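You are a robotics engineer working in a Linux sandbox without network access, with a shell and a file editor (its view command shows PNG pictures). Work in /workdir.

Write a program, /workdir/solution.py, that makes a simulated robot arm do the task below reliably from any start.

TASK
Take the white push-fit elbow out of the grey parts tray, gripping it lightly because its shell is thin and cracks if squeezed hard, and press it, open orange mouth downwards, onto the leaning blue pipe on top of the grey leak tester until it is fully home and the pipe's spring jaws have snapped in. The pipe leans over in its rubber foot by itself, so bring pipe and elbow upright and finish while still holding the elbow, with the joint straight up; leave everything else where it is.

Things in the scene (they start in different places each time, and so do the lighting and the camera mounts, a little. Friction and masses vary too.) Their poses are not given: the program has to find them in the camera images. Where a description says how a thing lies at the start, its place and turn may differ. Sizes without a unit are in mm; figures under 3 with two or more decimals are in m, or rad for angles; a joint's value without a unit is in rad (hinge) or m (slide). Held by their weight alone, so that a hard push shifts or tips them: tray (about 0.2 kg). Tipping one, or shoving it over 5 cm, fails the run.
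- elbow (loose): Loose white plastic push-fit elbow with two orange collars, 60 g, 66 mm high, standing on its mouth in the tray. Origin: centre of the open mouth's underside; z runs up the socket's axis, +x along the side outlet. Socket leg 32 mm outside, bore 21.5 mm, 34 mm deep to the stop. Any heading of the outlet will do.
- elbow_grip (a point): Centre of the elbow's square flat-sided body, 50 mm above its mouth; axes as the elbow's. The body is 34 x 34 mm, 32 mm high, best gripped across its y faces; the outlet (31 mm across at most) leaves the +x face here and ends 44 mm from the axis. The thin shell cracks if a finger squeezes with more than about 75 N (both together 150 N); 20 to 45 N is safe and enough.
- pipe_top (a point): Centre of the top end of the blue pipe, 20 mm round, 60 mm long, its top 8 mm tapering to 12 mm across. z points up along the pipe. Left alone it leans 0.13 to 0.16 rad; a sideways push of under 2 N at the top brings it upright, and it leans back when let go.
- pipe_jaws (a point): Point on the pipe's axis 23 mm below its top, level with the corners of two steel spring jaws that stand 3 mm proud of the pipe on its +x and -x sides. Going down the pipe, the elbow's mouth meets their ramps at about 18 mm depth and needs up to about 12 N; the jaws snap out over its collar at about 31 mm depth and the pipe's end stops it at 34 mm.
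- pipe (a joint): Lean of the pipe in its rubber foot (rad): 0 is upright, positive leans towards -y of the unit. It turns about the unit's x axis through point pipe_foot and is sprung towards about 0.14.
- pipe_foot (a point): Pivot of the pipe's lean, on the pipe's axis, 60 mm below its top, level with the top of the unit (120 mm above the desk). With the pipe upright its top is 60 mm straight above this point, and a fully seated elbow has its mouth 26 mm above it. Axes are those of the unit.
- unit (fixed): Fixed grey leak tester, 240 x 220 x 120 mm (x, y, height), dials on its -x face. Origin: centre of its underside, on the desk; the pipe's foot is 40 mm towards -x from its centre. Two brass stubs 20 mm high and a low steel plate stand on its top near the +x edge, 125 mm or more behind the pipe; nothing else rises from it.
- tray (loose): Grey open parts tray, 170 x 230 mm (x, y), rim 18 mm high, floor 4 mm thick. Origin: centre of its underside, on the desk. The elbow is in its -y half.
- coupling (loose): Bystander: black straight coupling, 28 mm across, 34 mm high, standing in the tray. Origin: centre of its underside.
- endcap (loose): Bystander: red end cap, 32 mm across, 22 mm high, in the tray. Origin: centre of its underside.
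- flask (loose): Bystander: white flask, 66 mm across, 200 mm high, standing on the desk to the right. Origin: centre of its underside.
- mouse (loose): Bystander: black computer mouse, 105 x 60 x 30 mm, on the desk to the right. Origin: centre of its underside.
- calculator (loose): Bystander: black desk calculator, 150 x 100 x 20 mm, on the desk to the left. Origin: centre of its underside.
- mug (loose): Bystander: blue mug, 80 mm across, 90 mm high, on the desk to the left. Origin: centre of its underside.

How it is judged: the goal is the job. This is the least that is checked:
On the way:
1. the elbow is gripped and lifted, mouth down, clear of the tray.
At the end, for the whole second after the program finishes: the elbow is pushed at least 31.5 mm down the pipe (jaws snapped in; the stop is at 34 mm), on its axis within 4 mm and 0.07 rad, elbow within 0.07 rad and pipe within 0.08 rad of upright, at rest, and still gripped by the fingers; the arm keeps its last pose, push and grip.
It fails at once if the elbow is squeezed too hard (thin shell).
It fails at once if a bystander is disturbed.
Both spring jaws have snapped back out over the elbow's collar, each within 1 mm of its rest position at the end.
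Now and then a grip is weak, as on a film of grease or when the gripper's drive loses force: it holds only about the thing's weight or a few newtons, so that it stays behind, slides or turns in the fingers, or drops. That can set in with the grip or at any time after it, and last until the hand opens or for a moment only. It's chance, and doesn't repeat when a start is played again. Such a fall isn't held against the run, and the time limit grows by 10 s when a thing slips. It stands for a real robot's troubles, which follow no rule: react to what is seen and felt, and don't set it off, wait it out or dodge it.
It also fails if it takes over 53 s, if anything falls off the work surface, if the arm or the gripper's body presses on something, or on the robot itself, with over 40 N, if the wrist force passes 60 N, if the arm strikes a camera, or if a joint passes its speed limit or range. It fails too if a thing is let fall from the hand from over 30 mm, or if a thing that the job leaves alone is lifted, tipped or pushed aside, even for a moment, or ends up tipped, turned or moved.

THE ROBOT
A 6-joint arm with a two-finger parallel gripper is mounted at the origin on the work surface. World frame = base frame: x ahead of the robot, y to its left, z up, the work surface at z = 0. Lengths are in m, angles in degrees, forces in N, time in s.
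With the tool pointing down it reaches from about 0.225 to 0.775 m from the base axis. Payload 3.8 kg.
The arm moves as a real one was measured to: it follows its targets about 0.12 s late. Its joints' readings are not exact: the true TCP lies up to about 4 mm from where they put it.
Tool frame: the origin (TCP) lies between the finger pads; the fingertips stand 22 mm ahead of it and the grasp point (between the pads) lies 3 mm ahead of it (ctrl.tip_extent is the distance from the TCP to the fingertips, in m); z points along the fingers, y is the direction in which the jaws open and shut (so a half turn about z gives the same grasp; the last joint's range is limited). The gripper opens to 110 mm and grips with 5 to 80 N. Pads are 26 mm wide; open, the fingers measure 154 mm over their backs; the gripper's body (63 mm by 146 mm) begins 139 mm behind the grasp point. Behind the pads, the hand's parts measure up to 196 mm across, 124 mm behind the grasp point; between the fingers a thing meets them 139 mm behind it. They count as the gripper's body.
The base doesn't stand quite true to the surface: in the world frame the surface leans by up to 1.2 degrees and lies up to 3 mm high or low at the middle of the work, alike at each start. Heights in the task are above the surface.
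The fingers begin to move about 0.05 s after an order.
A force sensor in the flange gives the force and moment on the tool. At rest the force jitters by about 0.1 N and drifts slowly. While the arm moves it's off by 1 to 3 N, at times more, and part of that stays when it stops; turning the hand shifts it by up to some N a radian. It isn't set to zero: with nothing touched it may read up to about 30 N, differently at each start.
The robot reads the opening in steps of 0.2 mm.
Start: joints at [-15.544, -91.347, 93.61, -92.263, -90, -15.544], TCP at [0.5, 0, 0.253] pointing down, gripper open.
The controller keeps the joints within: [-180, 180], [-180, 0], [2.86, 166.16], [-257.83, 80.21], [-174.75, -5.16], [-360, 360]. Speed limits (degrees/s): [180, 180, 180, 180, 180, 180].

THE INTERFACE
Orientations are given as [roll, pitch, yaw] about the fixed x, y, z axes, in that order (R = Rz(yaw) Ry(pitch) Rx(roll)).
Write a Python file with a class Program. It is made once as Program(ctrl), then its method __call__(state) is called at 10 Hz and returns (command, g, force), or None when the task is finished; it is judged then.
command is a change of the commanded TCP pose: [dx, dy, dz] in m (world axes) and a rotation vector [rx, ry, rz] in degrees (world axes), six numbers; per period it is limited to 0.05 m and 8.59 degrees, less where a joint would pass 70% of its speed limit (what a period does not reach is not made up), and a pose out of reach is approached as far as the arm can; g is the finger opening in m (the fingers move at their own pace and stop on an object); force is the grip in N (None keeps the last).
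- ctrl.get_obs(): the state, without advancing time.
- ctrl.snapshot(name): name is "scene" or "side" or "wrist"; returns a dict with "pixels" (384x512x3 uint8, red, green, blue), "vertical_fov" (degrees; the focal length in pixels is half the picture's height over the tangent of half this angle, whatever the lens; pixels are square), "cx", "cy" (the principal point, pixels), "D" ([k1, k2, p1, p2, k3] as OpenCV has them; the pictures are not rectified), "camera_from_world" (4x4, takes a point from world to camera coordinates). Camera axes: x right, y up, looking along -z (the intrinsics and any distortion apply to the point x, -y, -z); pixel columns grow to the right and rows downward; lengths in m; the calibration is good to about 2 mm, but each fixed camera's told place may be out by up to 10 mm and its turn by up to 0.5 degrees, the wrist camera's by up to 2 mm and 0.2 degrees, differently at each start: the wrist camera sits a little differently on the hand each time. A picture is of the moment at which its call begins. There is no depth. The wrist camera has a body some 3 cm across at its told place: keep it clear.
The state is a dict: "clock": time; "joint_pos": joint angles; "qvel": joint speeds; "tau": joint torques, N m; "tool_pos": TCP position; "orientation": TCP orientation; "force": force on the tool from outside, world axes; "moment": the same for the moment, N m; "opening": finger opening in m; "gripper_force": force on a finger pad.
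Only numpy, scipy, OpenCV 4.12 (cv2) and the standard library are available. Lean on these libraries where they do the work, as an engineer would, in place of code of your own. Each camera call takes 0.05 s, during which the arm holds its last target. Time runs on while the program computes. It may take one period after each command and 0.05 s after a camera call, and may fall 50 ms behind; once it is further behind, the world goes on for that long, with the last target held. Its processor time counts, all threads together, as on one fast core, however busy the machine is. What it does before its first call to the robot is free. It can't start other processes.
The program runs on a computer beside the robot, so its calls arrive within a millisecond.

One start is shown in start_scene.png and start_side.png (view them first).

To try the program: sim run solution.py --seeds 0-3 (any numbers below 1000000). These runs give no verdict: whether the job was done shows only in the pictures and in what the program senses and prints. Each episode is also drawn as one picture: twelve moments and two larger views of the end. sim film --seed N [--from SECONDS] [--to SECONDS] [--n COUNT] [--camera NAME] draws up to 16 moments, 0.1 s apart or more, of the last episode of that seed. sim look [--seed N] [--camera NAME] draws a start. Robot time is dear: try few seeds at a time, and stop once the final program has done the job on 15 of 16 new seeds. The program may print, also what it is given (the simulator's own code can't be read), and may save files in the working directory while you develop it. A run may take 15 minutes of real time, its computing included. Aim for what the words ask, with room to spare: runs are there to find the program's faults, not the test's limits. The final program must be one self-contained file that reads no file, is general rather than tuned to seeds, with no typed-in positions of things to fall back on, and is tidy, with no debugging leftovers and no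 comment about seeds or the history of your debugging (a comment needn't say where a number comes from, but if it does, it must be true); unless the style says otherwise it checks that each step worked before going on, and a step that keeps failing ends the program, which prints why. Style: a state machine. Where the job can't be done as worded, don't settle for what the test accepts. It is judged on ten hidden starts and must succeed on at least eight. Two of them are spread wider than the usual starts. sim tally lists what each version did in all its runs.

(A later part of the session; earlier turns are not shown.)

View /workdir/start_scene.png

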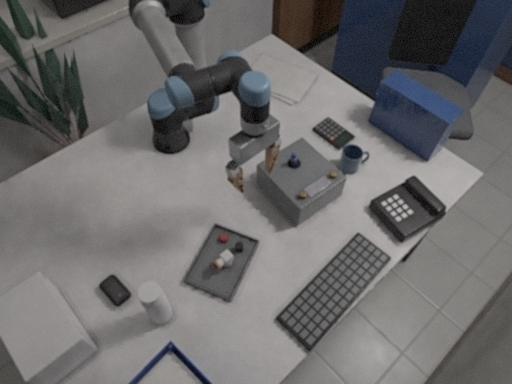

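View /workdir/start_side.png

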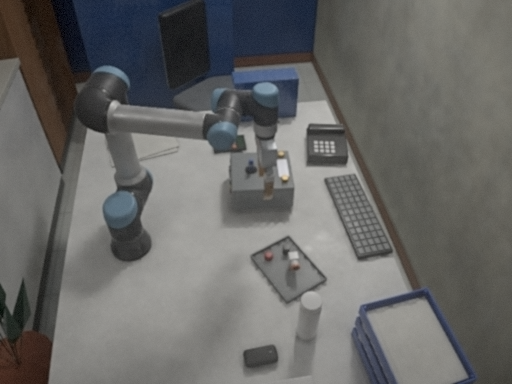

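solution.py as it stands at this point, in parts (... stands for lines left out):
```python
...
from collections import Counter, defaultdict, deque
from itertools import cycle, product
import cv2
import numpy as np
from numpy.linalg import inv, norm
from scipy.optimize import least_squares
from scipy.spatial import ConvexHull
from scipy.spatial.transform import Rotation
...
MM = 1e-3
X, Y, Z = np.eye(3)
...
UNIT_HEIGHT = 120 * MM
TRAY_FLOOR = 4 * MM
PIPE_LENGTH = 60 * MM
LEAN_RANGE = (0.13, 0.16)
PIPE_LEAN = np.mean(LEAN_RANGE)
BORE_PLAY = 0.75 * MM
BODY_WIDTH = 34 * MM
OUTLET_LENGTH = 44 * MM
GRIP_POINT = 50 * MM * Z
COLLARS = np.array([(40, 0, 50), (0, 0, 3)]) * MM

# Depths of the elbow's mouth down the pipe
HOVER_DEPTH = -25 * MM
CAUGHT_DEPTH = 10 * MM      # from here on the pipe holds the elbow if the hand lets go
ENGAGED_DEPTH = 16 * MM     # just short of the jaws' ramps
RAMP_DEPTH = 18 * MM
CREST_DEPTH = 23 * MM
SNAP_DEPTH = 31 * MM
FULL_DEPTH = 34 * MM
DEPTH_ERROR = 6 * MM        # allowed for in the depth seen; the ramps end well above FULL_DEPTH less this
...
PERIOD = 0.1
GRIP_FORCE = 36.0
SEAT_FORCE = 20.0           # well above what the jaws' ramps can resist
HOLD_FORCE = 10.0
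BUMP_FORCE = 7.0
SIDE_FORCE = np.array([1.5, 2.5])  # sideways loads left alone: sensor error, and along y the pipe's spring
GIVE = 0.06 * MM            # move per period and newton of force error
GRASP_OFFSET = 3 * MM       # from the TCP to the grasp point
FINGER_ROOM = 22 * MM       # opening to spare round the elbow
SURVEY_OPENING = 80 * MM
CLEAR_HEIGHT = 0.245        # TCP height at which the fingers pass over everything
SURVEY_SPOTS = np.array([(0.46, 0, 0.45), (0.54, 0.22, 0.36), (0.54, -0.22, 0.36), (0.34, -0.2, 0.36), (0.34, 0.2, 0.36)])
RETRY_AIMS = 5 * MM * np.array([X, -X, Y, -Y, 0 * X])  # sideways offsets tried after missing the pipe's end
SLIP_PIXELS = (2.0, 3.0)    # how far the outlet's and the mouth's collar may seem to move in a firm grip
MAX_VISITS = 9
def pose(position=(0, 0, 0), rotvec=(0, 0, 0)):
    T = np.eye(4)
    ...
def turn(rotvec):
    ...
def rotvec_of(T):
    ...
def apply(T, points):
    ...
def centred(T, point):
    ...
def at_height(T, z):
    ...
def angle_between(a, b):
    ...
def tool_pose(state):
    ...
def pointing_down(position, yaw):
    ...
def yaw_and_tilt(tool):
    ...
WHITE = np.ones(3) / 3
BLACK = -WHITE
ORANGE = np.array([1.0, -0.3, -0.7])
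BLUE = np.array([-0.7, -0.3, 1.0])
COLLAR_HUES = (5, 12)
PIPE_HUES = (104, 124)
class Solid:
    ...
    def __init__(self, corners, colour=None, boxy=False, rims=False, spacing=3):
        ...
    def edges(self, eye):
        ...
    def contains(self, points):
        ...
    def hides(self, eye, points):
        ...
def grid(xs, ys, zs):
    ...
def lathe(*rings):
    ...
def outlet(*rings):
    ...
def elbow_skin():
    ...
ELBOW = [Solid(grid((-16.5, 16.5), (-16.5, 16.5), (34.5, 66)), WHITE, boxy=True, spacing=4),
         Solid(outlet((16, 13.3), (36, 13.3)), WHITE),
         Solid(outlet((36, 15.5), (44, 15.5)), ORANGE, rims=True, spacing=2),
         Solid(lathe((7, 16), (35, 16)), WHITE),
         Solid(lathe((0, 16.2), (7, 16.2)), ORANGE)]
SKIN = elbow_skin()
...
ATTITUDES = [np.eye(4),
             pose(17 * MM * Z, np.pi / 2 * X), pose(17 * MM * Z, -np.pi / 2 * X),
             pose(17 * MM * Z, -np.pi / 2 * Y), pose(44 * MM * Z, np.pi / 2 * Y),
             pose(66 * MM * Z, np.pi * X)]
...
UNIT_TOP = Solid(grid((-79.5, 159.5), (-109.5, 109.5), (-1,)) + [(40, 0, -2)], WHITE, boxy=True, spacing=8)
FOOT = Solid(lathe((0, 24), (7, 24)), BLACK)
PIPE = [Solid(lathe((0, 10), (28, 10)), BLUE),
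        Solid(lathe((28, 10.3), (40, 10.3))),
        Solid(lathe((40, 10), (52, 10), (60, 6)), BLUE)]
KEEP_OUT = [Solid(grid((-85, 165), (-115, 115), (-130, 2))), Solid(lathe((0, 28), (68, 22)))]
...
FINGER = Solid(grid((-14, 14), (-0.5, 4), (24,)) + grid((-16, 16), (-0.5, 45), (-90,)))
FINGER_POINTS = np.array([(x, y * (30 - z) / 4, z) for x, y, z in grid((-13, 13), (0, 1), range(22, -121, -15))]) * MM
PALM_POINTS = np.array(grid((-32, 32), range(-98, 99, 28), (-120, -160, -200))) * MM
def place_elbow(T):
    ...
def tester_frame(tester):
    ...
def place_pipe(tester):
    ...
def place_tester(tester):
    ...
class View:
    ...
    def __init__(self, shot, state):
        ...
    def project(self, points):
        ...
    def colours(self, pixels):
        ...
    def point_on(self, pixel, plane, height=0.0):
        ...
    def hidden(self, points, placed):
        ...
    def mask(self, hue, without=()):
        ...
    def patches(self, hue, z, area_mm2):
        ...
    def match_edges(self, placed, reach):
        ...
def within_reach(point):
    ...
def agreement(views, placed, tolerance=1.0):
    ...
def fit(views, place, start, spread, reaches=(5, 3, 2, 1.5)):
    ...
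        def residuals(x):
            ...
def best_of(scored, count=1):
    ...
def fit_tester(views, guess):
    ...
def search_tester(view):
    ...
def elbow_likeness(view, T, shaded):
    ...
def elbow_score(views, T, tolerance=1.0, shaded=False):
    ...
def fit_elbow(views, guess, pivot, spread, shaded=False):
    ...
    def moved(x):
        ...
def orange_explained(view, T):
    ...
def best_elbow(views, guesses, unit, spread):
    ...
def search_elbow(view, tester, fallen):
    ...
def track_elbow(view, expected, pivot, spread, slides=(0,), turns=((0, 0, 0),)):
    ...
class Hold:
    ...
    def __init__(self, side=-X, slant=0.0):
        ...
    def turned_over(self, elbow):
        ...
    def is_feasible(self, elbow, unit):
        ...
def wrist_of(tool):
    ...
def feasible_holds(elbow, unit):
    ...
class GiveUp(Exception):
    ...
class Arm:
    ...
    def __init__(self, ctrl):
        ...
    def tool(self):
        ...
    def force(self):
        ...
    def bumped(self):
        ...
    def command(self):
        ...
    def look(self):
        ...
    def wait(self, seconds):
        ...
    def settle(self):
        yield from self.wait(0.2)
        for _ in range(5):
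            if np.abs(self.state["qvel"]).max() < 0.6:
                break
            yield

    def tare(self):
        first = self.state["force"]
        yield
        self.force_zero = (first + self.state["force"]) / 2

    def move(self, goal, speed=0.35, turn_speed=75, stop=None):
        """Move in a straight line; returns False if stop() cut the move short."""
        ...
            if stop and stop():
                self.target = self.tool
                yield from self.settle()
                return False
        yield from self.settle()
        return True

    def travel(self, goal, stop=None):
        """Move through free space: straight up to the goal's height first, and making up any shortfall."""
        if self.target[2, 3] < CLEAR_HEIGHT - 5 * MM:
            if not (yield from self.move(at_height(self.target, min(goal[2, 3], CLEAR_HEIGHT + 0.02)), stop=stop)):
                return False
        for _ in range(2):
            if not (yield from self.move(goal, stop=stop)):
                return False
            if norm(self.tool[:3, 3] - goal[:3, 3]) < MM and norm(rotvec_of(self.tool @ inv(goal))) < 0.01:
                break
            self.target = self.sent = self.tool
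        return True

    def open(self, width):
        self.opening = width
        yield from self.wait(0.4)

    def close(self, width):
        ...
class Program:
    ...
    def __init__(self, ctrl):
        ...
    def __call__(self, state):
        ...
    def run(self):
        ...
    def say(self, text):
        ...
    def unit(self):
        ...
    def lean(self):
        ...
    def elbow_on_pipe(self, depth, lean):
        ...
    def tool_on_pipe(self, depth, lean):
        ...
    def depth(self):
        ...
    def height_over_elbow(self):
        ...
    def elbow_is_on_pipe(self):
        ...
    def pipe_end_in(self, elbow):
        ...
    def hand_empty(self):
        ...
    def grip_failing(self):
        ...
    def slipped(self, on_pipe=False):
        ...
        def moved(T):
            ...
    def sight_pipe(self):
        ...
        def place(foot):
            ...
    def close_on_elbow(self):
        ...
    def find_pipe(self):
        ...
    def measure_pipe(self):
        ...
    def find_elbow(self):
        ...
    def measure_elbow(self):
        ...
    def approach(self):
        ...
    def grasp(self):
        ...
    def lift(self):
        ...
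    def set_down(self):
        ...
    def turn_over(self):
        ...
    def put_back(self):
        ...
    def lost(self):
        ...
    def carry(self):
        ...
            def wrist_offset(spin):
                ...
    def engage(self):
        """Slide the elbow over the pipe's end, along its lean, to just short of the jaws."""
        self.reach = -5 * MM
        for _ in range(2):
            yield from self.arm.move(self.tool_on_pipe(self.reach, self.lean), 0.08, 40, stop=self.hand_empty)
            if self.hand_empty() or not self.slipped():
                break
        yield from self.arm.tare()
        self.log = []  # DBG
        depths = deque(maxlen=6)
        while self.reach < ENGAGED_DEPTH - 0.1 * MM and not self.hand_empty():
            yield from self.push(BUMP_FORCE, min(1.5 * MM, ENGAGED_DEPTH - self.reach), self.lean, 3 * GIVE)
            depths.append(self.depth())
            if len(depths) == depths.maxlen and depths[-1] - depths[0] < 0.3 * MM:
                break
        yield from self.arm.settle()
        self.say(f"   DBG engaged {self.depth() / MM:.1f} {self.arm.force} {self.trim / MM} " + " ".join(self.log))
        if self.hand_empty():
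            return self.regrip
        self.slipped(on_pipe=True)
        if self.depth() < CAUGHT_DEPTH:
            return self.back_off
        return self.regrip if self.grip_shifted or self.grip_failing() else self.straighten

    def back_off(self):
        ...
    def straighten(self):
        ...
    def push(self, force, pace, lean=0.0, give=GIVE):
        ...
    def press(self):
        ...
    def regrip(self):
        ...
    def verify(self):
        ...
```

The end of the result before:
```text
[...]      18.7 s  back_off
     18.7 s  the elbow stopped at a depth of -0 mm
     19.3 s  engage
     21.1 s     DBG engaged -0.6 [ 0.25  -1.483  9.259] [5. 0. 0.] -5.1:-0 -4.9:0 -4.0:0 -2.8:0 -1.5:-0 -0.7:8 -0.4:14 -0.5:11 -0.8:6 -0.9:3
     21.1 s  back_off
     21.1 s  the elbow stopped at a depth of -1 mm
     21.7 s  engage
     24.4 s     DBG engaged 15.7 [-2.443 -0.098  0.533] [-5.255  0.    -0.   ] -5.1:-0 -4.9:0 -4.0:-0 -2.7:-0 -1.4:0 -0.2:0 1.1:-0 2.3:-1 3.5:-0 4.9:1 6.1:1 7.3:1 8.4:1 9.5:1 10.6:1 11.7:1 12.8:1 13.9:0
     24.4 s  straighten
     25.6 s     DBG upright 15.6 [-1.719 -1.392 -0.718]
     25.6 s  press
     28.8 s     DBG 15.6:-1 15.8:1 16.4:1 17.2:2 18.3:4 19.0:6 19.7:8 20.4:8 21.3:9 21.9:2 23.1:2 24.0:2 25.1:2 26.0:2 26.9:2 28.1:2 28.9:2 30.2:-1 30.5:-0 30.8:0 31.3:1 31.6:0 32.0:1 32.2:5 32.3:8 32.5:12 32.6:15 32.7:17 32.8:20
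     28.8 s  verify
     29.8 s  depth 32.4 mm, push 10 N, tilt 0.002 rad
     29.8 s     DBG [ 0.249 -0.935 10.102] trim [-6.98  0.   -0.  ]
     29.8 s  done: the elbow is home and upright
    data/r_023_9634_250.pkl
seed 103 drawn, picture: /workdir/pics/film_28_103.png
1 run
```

```bash
cd /workdir; python3 - <<'E'
s=open('solution.py').read()
def rep(a,b):
    global s
    assert a in s,a
    s=s.replace(a,b)
rep('''        for _ in range(2):
            yield from self.arm.move(self.tool_on_pipe(self.reach, self.lean), 0.08, 40, stop=self.hand_empty)
            if self.hand_empty() or not self.slipped():
                break
''','''        yield from self.arm.move(self.tool_on_pipe(self.reach, self.lean), 0.08, 40, stop=self.hand_empty)
        if not self.hand_empty() and self.slipped():
            return self.engage
''')
rep('''    def tare(self):
''','''    def make_up(self):
        """With the arm at rest and free: command again whatever the controller's limits cut off."""
        if norm(self.tool[:3, 3] - self.target[:3, 3]) > MM or norm(rotvec_of(self.tool @ inv(self.target))) > 0.01:
            goal, self.target, self.sent = self.target, self.tool, self.tool
            yield from self.move(goal, 0.2, 40)

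    def tare(self):
        """Zero the force sensor, with the arm at rest and free."""
        yield from self.make_up()
''')
a=s.index("    def travel("); b=s.index("    def open(")
s=s[:a]+'''    def travel(self, goal, stop=None):
        """Move through free space, rising clear of everything first."""
        path = [goal]
        if self.target[2, 3] < CLEAR_HEIGHT - 5 * MM:
            path.insert(0, at_height(self.target, min(goal[2, 3], CLEAR_HEIGHT + 0.02)))
        for waypoint in path:
            if not (yield from self.move(waypoint, stop=stop)):
                return False
        yield from self.make_up()
        return True

'''+s[b:]
rep("HOVER_DEPTH = -25","HOVER_DEPTH = -35")
open('solution_dbg.py','w').write(s)
s=''.join(l for l in s.splitlines(True) if 'DBG' not in l)
open('solution.py','w').write(s)
E
sed -n '1,60p;/^class GiveUp/,$p' solution.py; awk 'length>120{print FILENAME": "FNR": "length}' solution.py; wc -l solution.py
```

```text
"""Pick the push-fit elbow out of the tray and press it home on the leaning pipe.

Elbow, pipe and tester are located by fitting shape models to edges in wrist-camera
pictures. The elbow is slid onto the pipe along its lean, turned upright about the
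pipe's foot, and pressed until the stop is felt. The camera and the pad force watch
the grip throughout: a slipping elbow is gripped afresh, a dropped one is looked for.
"""
from collections import Counter, defaultdict, deque
from itertools import cycle, product

import cv2
import numpy as np
from numpy.linalg import inv, norm
from scipy.optimize import least_squares
from scipy.spatial import ConvexHull
from scipy.spatial.transform import Rotation

cv2.setNumThreads(1)

MM = 1e-3
X, Y, Z = np.eye(3)

# The parts
UNIT_HEIGHT = 120 * MM
TRAY_FLOOR = 4 * MM
PIPE_LENGTH = 60 * MM
LEAN_RANGE = (0.13, 0.16)
PIPE_LEAN = np.mean(LEAN_RANGE)
BORE_PLAY = 0.75 * MM
BODY_WIDTH = 34 * MM
OUTLET_LENGTH = 44 * MM
GRIP_POINT = 50 * MM * Z
COLLARS = np.array([(40, 0, 50), (0, 0, 3)]) * MM

# Depths of the elbow's mouth down the pipe
HOVER_DEPTH = -35 * MM
CAUGHT_DEPTH = 10 * MM      # from here on the pipe holds the elbow if the hand lets go
ENGAGED_DEPTH = 16 * MM     # just short of the jaws' ramps
RAMP_DEPTH = 18 * MM
CREST_DEPTH = 23 * MM
SNAP_DEPTH = 31 * MM
FULL_DEPTH = 34 * MM
DEPTH_ERROR = 6 * MM        # allowed for in the depth seen; the ramps end well above FULL_DEPTH less this

# The hand and its moves
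PERIOD = 0.1
GRIP_FORCE = 36.0
SEAT_FORCE = 20.0           # well above what the jaws' ramps can resist
HOLD_FORCE = 10.0
BUMP_FORCE = 7.0
SIDE_FORCE = np.array([1.5, 2.5])  # sideways loads left alone: sensor error, and along y the pipe's spring
GIVE = 0.06 * MM            # move per period and newton of force error
GRASP_OFFSET = 3 * MM       # from the TCP to the grasp point
FINGER_ROOM = 22 * MM       # opening to spare round the elbow
SURVEY_OPENING = 80 * MM
CLEAR_HEIGHT = 0.245        # TCP height at which the fingers pass over everything
SURVEY_SPOTS = np.array([(0.46, 0, 0.45), (0.54, 0.22, 0.36), (0.54, -0.22, 0.36), (0.34, -0.2, 0.36), (0.34, 0.2, 0.36)])
RETRY_AIMS = 5 * MM * np.array([X, -X, Y, -Y, 0 * X])  # sideways offsets tried after missing the pipe's end
SLIP_PIXELS = (2.0, 3.0)    # how far the outlet's and the mouth's collar may seem to move in a firm grip
MAX_VISITS = 9
class GiveUp(Exception):
    """A step keeps failing, or there is no safe way on."""


class Arm:
    """Motions and senses. Motions are generators that yield once per control period."""

    def __init__(self, ctrl):
        self.ctrl = ctrl
        self.state = ctrl.get_obs()
        self.target = self.sent = self.tool
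        self.yaw = yaw_and_tilt(self.target)[0]
        self.opening = self.state["opening"]
        self.force_zero = self.state["force"]

    @property
    def tool(self):
        return tool_pose(self.state)

    @property
    def force(self):
        return self.state["force"] - self.force_zero

    def bumped(self):
        return norm(self.force) > BUMP_FORCE

    def command(self):
        step = np.r_[self.target[:3, 3] - self.sent[:3, 3], np.degrees(rotvec_of(self.target @ inv(self.sent)))]
        self.sent = self.target
        return step, self.opening, GRIP_FORCE

    def look(self):
        state = self.ctrl.get_obs()
        return View(self.ctrl.snapshot("wrist"), state)

    def wait(self, seconds):
        for _ in range(round(seconds / PERIOD)):
            yield

    def settle(self):
        yield from self.wait(0.2)
        for _ in range(5):
            if np.abs(self.state["qvel"]).max() < 0.6:
                break
            yield

    def make_up(self):
        """With the arm at rest and free: command again whatever the controller's limits cut off."""
        if norm(self.tool[:3, 3] - self.target[:3, 3]) > MM or norm(rotvec_of(self.tool @ inv(self.target))) > 0.01:
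            goal, self.target, self.sent = self.target, self.tool, self.tool
            yield from self.move(goal, 0.2, 40)

    def tare(self):
        """Zero the force sensor, with the arm at rest and free."""
        yield from self.make_up()
        first = self.state["force"]
        yield
        self.force_zero = (first + self.state["force"]) / 2

    def move(self, goal, speed=0.35, turn_speed=75, stop=None):
        """Move in a straight line; returns False if stop() cut the move short."""
        start, (yaw, tilt) = self.target[:3, 3], yaw_and_tilt(self.target)
        start_yaw = self.yaw + (yaw - self.yaw + np.pi) % (2 * np.pi) - np.pi
        goal_yaw, goal_tilt = yaw_and_tilt(goal)
        swing = (goal_yaw - start_yaw + np.pi) % (2 * np.pi) - np.pi
        if abs(swing) > 0.7 and abs(start_yaw + swing) > np.radians(215):
            swing = goal_yaw - start_yaw  # the long way round keeps the last joint in its range
        travel = goal[:3, 3] - start
        duration = max(norm(travel) / speed, np.degrees(np.hypot(swing, 1.5 * norm(goal_tilt - tilt))) / turn_speed)
        periods = int(duration / PERIOD) + 1
        for share in np.convolve(np.ones(periods) / periods, np.ones(3) / 3).cumsum():
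            self.yaw = start_yaw + share * swing
            self.target = pose(start + share * travel, tilt + share * (goal_tilt - tilt)) @ pointing_down((0, 0, 0), self.yaw)
            yield
            if stop and stop():
                self.target = self.tool
                yield from self.settle()
                return False
        yield from self.settle()
        return True

    def travel(self, goal, stop=None):
        """Move through free space, rising clear of everything first."""
        path = [goal]
        if self.target[2, 3] < CLEAR_HEIGHT - 5 * MM:
            path.insert(0, at_height(self.target, min(goal[2, 3], CLEAR_HEIGHT + 0.02)))
        for waypoint in path:
            if not (yield from self.move(waypoint, stop=stop)):
                return False
        yield from self.make_up()
        return True

    def open(self, width):
        self.opening = width
        yield from self.wait(0.4)

    def close(self, width):
        for self.opening in width + np.array([14, 6, 1, -18]) * MM:
            yield
        yield from self.wait(0.4)


# ---------------------------------------------------------------- the job

class Program:
    """Each state is a generator that does one step, checks it, and returns the next state."""

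    def __init__(self, ctrl):
        self.arm = Arm(ctrl)
        self.spots = deque(SURVEY_SPOTS)
        self.touched = False    # until then the elbow stands on its mouth in the tray
        self.tester = None      # see tester_frame
        self.elbow = None       # the elbow's pose where it was last seen out of the hand
        self.views = []         # pictures of it there
        self.hold = Hold()
        self.in_hand = None     # the elbow's pose in the tool frame
        self.grip_shifted = False
        self.aims = cycle(RETRY_AIMS)
        self.spin = np.pi       # the outlet's heading on the pipe
        self.trim = np.zeros(3)  # sideways correction felt on the pipe, in the tester's axes
        self.reach = 0.0        # the commanded depth while pushing
        self.steps = self.run()

    def __call__(self, state):
        self.arm.state = state
        try:
            next(self.steps)
        except StopIteration:
            return None
        return self.arm.command()

    def run(self):
        visits = Counter()
        state = self.find_pipe
        try:
            while state:
                visits[state] += 1
                if visits[state] > MAX_VISITS:
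                    raise GiveUp(f"{state.__name__} was tried {MAX_VISITS} times without getting the job done")
                self.say(state.__name__)
                state = yield from state()
        except GiveUp as reason:
            self.say(f"giving up: {reason}")

    def say(self, text):
        print(f"{self.arm.state['clock']:5.1f} s  {text}")

    # ------------------------------------------------------------ what is known

    @property
    def unit(self):
        return tester_frame(self.tester)

    @property
    def lean(self):
        return self.tester[6]

    def elbow_on_pipe(self, depth, lean):
        # An upright pipe leans against one wall of the bore, so the bore is centred past it.
        play = BORE_PLAY * (1 - lean / self.lean) * Y
        return self.unit @ pose(self.trim + play, lean * X) @ pose((PIPE_LENGTH - depth) * Z, self.spin * Z)

    def tool_on_pipe(self, depth, lean):
        return self.elbow_on_pipe(depth, lean) @ inv(self.in_hand)

    def depth(self):
        return PIPE_LENGTH - norm((self.arm.tool @ self.in_hand)[:3, 3] - self.unit[:3, 3])

    def height_over_elbow(self):
        return max(CLEAR_HEIGHT, apply(self.elbow, GRIP_POINT)[2] + 0.1)

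    def elbow_is_on_pipe(self):
        return self.elbow[2, 2] > 0.8 and norm(self.elbow[:2, 3] - self.tester[:2]) < 15 * MM

    def pipe_end_in(self, elbow):
        """The point on the axis of an elbow on the pipe that is level with the pipe's end."""
        return apply(elbow, (PIPE_LENGTH - norm(elbow[:3, 3] - self.tester[:3])) * Z)

    def hand_empty(self):
        return self.arm.state["opening"] < self.hold.width - 12 * MM

    def grip_failing(self):
        return self.hand_empty() or self.arm.state["gripper_force"] < 0.75 * GRIP_FORCE

    def slipped(self, on_pipe=False):
        """Look at the held elbow; if it has moved in the hand, update in_hand and return True."""
        view = self.arm.look()
        expected = view.tool @ self.in_hand
        # The pads leave it free only to slide along them and to swing about the line between them.
        jaw = view.tool[:3, 1]
        along = np.cross(jaw, Z) / norm(np.cross(jaw, Z))
        pads = np.eye(4)
        pads[:3, :3] = np.c_[along, jaw, np.cross(along, jaw)]

        def moved(T):
            shift = view.project(apply(T, COLLARS)) - view.project(apply(expected, COLLARS))
            return (norm(shift, axis=1) > SLIP_PIXELS).any()

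        if on_pipe:
            score, found = track_elbow(view, expected, centred(pads, self.pipe_end_in(expected)),
                                       [0.5 * MM, 0.3 * MM, 5 * MM, 0.003, 0.02, 0.003], np.arange(0, 22, 3) * MM)
        else:
            pivot = centred(pads, apply(expected, GRIP_POINT))
            score, found = fit_elbow([view], expected, pivot, [MM, 0.3 * MM, 3 * MM, 0.003, 0.02, 0.003], shaded=True)
            if moved(found) or score < 0.3:
                score, found = track_elbow(view, expected, pivot, [1.5 * MM, 0.3 * MM, 4 * MM, 0.003, 0.08, 0.003],
                                           np.arange(-32, 13, 4) * MM, np.outer(np.arange(-5, 6), 0.15 * Y))
        if not moved(found):
            return False
        self.say("the elbow has moved in the hand")
        self.in_hand, self.grip_shifted = inv(view.tool) @ found, True
        return True

    def sight_pipe(self):
        """Correct the pipe's place as it is seen from the hand's present attitude, past the held elbow."""
        view = self.arm.look()
        view.screens += place_elbow(view.tool @ self.in_hand)

        def place(foot):
            return place_pipe(np.r_[foot, self.tester[3:]])

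        foot = fit([view], place, self.tester[:3], [2 * MM] * 3)
        if agreement([view], place(foot)) > 0.4:
            self.tester[:3] = foot

    def close_on_elbow(self):
        """Close the hand, and see where that has left the elbow; returns whether it is between the pads."""
        yield from self.arm.close(self.hold.width)
        view = self.arm.look()
        if self.elbow_is_on_pipe():
            pivot = centred(self.elbow, self.pipe_end_in(self.elbow))
            spread = [0.3 * MM, 2 * MM, 0.1 * MM, 0.03, 0.03, 0.08]
        else:
            pivot = centred(view.tool, apply(self.elbow, GRIP_POINT))
            spread = [0.5 * MM, 3 * MM, 0.2 * MM, 0.01, 0.003, 0.05]
        score, found = fit_elbow([view], self.elbow, pivot, spread, shaded=True)
        self.in_hand, self.grip_shifted = inv(view.tool) @ found, False
        outlet_direction = found[:3, 0] @ self.unit[:3, :3]
        self.spin = np.arctan2(outlet_direction[1], outlet_direction[0])
        return abs(self.arm.state["opening"] - self.hold.width) < 7 * MM

    # ------------------------------------------------------------ states: looking

    def find_pipe(self):
        self.arm.opening = SURVEY_OPENING
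        yield from self.arm.travel(pointing_down(self.spots[0], 0))
        view = self.arm.look()
        score, self.tester = search_tester(view)
        if score < 0.4:
            self.spots.rotate(-1)
            return self.find_pipe
        score, elbow = search_elbow(view, self.tester, self.touched)
        self.elbow = elbow if score > 0.2 else None
        return self.measure_pipe

    def measure_pipe(self):
        over = pointing_down(np.r_[self.tester[:2], CLEAR_HEIGHT], self.tester[5])
        views = []
        for offset in ((0.04, 0.07, 0), (0.04, -0.10, 0), (0, -0.005, 0)):
            yield from self.arm.travel(over @ pose(offset))
            views.append(self.arm.look())
        score, self.tester = fit_tester(views, self.tester)
        if score < 0.45:
            self.spots.rotate(-1)
            return self.find_pipe
        return self.find_elbow if self.elbow is None else self.measure_elbow

    def find_elbow(self):
        """Look from one spot after another: first over where it was last seen, else well away from the tester."""
        if self.elbow is None:
            spots = sorted(SURVEY_SPOTS[1:], key=lambda spot: -abs(spot[1] - self.tester[1]))
        else:
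            above = np.r_[np.clip(self.elbow[0, 3] - 0.03, 0.3, 0.58), np.clip(self.elbow[1, 3], -0.3, 0.3), 0.36]
            spots = [above] + sorted(SURVEY_SPOTS, key=lambda spot: norm(spot - above))
        self.arm.opening = SURVEY_OPENING
        best, self.elbow = 0.14, None
        for spot in spots:
            yield from self.arm.travel(pointing_down(spot, 0))
            score, elbow = search_elbow(self.arm.look(), self.tester, self.touched)
            if score > best:
                best, self.elbow = score, elbow
            if best > 0.25:
                break
        if self.elbow is None:
            raise GiveUp("the elbow is nowhere to be seen")
        return self.measure_elbow

    def measure_elbow(self):
        """Fix the elbow's pose from two pictures taken to either side of it."""
        centre = apply(self.elbow, GRIP_POINT)
        yaw = yaw_and_tilt(self.elbow @ Hold().tool)[0] if self.elbow[2, 2] > 0.8 else self.arm.yaw
        over = pointing_down(np.r_[centre[:2], self.height_over_elbow()], yaw)
        self.views = []
        for offset in ((0.02, 0.06, 0), (0.02, -0.09, 0)):
            yield from self.arm.travel(over @ pose(offset))
            self.views.append(self.arm.look())
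        tilt = 0.05 if self.touched else 0.002
        guesses = [self.elbow, search_elbow(self.views[-1], self.tester, self.touched)[1]]
        score, elbow = best_elbow(self.views, [guess for guess in guesses if guess is not None], self.unit,
                                  [10 * MM, 10 * MM, 3 * MM, tilt, tilt, 0.3])
        if score < 0.2:
            return self.find_elbow
        self.elbow = elbow
        return self.approach if norm(apply(elbow, GRIP_POINT) - centre) < 0.05 else self.measure_elbow

    def approach(self):
        """Choose a hold, bring the open hand over the elbow, and take a last close look."""
        holds = feasible_holds(self.elbow, self.unit)
        if not holds:
            raise GiveUp("the elbow lies where the hand cannot get at it")
        self.hold = holds[0]
        self.arm.opening = self.hold.width + FINGER_ROOM
        grasp = self.elbow @ self.hold.tool
        yield from self.arm.travel(at_height(grasp, self.height_over_elbow()))
        yield from self.arm.move(pose(0.05 * Z) @ grasp)
        tilt = 0.012 if self.touched else 0.0005
        score, self.elbow = fit_elbow(self.views + [self.arm.look()], self.elbow,
                                      centred(self.unit, apply(self.elbow, GRIP_POINT)),
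                                      [4 * MM, 4 * MM, MM, tilt, tilt, 0.1], shaded=True)
        return self.grasp if score > 0.2 else self.find_elbow

    # ------------------------------------------------------------ states: fetching

    def grasp(self):
        self.touched = True
        yield from self.arm.tare()
        if not (yield from self.arm.move(self.elbow @ self.hold.tool, 0.06, 40, stop=self.arm.bumped)):
            self.say("the fingers met something on the way down")
            return self.measure_elbow
        if not (yield from self.close_on_elbow()):
            self.say("the fingers did not close on the elbow's body")
            yield from self.arm.open(self.hold.width + FINGER_ROOM)
            return self.measure_elbow
        self.elbow = self.arm.tool @ self.in_hand
        if self.elbow_is_on_pipe():
            return self.regrip if self.grip_failing() else self.straighten
        return self.put_back if self.grip_failing() else self.lift

    def lift(self):
        top = max(self.tool_on_pipe(HOVER_DEPTH, 0)[2, 3], CLEAR_HEIGHT + 0.015)
        for height, speed in ((self.arm.target[2, 3] + 15 * MM, 0.08), (top, 0.25)):
            arrived = yield from self.arm.move(at_height(self.arm.target, height), speed, stop=self.grip_failing)
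            if self.hand_empty():
                return self.lost
            if self.slipped() or not arrived:
                return self.put_back
        return self.turn_over if self.hold.inverted else self.carry

    def set_down(self):
        """Lower the held elbow to its resting pose, and let go."""
        goal = self.elbow @ inv(self.in_hand)
        lifted = self.arm.target[2, 3] - goal[2, 3]
        if lifted > 8 * MM:
            yield from self.arm.move(pose(6 * MM * Z) @ goal, 0.25)
        if lifted > 2 * MM:
            yield from self.arm.tare()
            yield from self.arm.move(pose(MM * Z) @ goal, 0.015, 20, stop=self.arm.bumped)
        yield from self.arm.open(self.hold.width + FINGER_ROOM)

    def turn_over(self):
        """Lay an elbow that was upside down on its side, where it was found."""
        self.elbow = self.hold.turned_over(self.elbow)
        goal = at_height(self.elbow @ inv(self.in_hand), self.arm.target[2, 3])
        if not (yield from self.arm.travel(goal, stop=self.hand_empty)):
            return self.lost
        yield from self.set_down()
        self.views = []
        return self.approach

    def put_back(self):
        """The grip is weak: set the elbow down where it was taken from, to grip it afresh."""
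        yield from self.set_down()
        yield from self.arm.move(pose(0.04 * Z) @ self.elbow @ self.hold.tool, 0.15)
        pivot = centred(self.unit, apply(self.elbow, GRIP_POINT))
        score, self.elbow = fit_elbow([self.arm.look()], self.elbow, pivot, [5 * MM, 5 * MM, 0.1 * MM, 1e-3, 1e-3, 0.2], True)
        return self.grasp if score > 0.3 else self.measure_elbow

    def lost(self):
        self.say("the elbow has dropped out of the hand")
        self.elbow = self.arm.tool @ self.in_hand
        yield from self.arm.open(SURVEY_OPENING)
        return self.find_elbow

    def carry(self):
        self.trim = np.zeros(3)
        self.spin = np.pi
        if self.hold.slant:
            # A slanted hand goes on the side of the pipe that faces the middle of the desk.
            def wrist_offset(spin):
                self.spin = spin
                return norm(wrist_of(self.tool_on_pipe(0, 0))[:2] - norm(self.tester[:2]) * X[:2])
            self.spin = min(np.arange(12) * np.pi / 6, key=wrist_offset)
        if not (yield from self.arm.travel(self.tool_on_pipe(HOVER_DEPTH, self.lean), stop=self.hand_empty)):
            return self.lost
        self.slipped()
        if self.hold.slant:
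            self.sight_pipe()
        return self.engage

    # ------------------------------------------------------------ states: fitting

    def engage(self):
        """Slide the elbow over the pipe's end, along its lean, to just short of the jaws."""
        self.reach = -5 * MM
        yield from self.arm.move(self.tool_on_pipe(self.reach, self.lean), 0.08, 40, stop=self.hand_empty)
        if not self.hand_empty() and self.slipped():
            return self.engage
        yield from self.arm.tare()
        depths = deque(maxlen=6)
        while self.reach < ENGAGED_DEPTH - 0.1 * MM and not self.hand_empty():
            yield from self.push(BUMP_FORCE, min(1.5 * MM, ENGAGED_DEPTH - self.reach), self.lean, 3 * GIVE)
            depths.append(self.depth())
            if len(depths) == depths.maxlen and depths[-1] - depths[0] < 0.3 * MM:
                break
        yield from self.arm.settle()
        if self.hand_empty():
            return self.regrip
        self.slipped(on_pipe=True)
        if self.depth() < CAUGHT_DEPTH:
            return self.back_off
        return self.regrip if self.grip_shifted or self.grip_failing() else self.straighten

    def back_off(self):
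        """The mouth's rim has landed on the pipe's end: rise off it, and aim a little to one side."""
        self.say(f"the elbow stopped at a depth of {self.depth() / MM:.0f} mm")
        yield from self.arm.move(self.tool_on_pipe(min(self.depth(), 0) - 6 * MM, self.lean), 0.08, 40)
        self.trim = next(self.aims).copy()
        return self.engage

    def straighten(self):
        """Turn elbow and pipe upright about the pipe's foot."""
        upright = self.tool_on_pipe(self.depth(), 0)
        arrived = yield from self.arm.move(upright, 0.025, 20, stop=lambda: norm(self.arm.force) > SEAT_FORCE)
        return self.press if arrived and not self.grip_failing() else self.regrip

    def push(self, force, pace, lean=0.0, give=GIVE):
        """One period of pushing down the pipe towards that force, yielding to sideways loads."""
        felt = self.arm.force @ self.unit[:3, :3]
        self.reach += np.clip((force - felt[2]) * give, -MM, pace)
        sideways = felt[:2] - felt[:2].clip(-SIDE_FORCE, SIDE_FORCE)
        self.trim[:2] = (self.trim[:2] + GIVE * sideways).clip(-8 * MM, 8 * MM)
        self.arm.target = self.tool_on_pipe(self.reach, lean)
        yield
        return self.arm.force @ self.unit[:3, 2]

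    def press(self):
        """Push down over the jaws until the stop is felt."""
        self.reach = checked = self.depth()
        steady = 0
        for _ in range(80):
            force = yield from self.push(SEAT_FORCE, MM if self.reach < SNAP_DEPTH - MM else 0.4 * MM)
            steady = steady + 1 if force > SEAT_FORCE - 3 else 0
            if steady == 3:
                return self.verify
            if self.grip_failing():
                self.say("the grip is weak")
                return self.regrip
            if self.reach > checked + 3 * MM:
                checked = self.reach
                if self.slipped(on_pipe=True):
                    return self.regrip
            if self.depth() > FULL_DEPTH + DEPTH_ERROR:
                break
        self.say("the stop was not felt")
        return self.regrip

    def regrip(self):
        """Let the pipe lean back, let go of the elbow, see how it has settled, and grip it afresh."""
        depth = self.depth()
        if not self.hand_empty():
            yield from self.arm.move(self.tool_on_pipe(depth, self.lean), 0.03, 25,
                                     stop=lambda: norm(self.arm.force) > 1.5 * SEAT_FORCE)
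        yield from self.arm.open(self.hold.width + 2 * FINGER_ROOM)
        yield from self.arm.wait(0.3)
        self.trim = np.zeros(3)
        # Let go, it comes to rest on the jaws' ramps, or on the pipe's end, unless the jaws pinch its collar.
        depth = RAMP_DEPTH if depth < CREST_DEPTH else depth if depth < SNAP_DEPTH else min(depth + MM, FULL_DEPTH)
        expected = self.elbow_on_pipe(depth, self.lean)
        pivot = centred(expected, self.pipe_end_in(expected))
        wobble = (-0.08, 0, 0.08)
        score, elbow = track_elbow(self.arm.look(), expected, pivot, [0.5 * MM, 2 * MM, 0.3 * MM, 0.06, 0.06, 0.1],
                                   turns=grid(wobble, wobble, (-0.3, -0.15, 0, 0.15, 0.3)))
        if score < 0.3:
            self.elbow = expected
            return self.find_elbow
        self.elbow = elbow
        return self.grasp

    def verify(self):
        """Ease off to a light push; the elbow must then be home, upright and firmly gripped."""
        for _ in range(8):
            yield from self.push(HOLD_FORCE, 0.3 * MM)
        yield from self.arm.settle()
        slipped = self.slipped(on_pipe=True)
        depth, push = self.depth(), self.arm.force @ self.unit[:3, 2]
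        tilt = angle_between((self.arm.tool @ self.in_hand)[:3, 2], self.unit[:3, 2])
        self.say(f"depth {depth / MM:.1f} mm, push {push:.0f} N, tilt {tilt:.3f} rad")
        if slipped or self.grip_failing() or depth < FULL_DEPTH - DEPTH_ERROR or tilt > 0.04:
            return self.regrip
        if push < HOLD_FORCE / 2:
            return self.press
        self.say("done: the elbow is home and upright")
        return None
solution.py: 57: 122
solution.py: 326: 121
solution.py: 437: 125
solution.py: 468: 126
solution.py: 605: 126
solution.py: 907: 126
1035 solution.py
```

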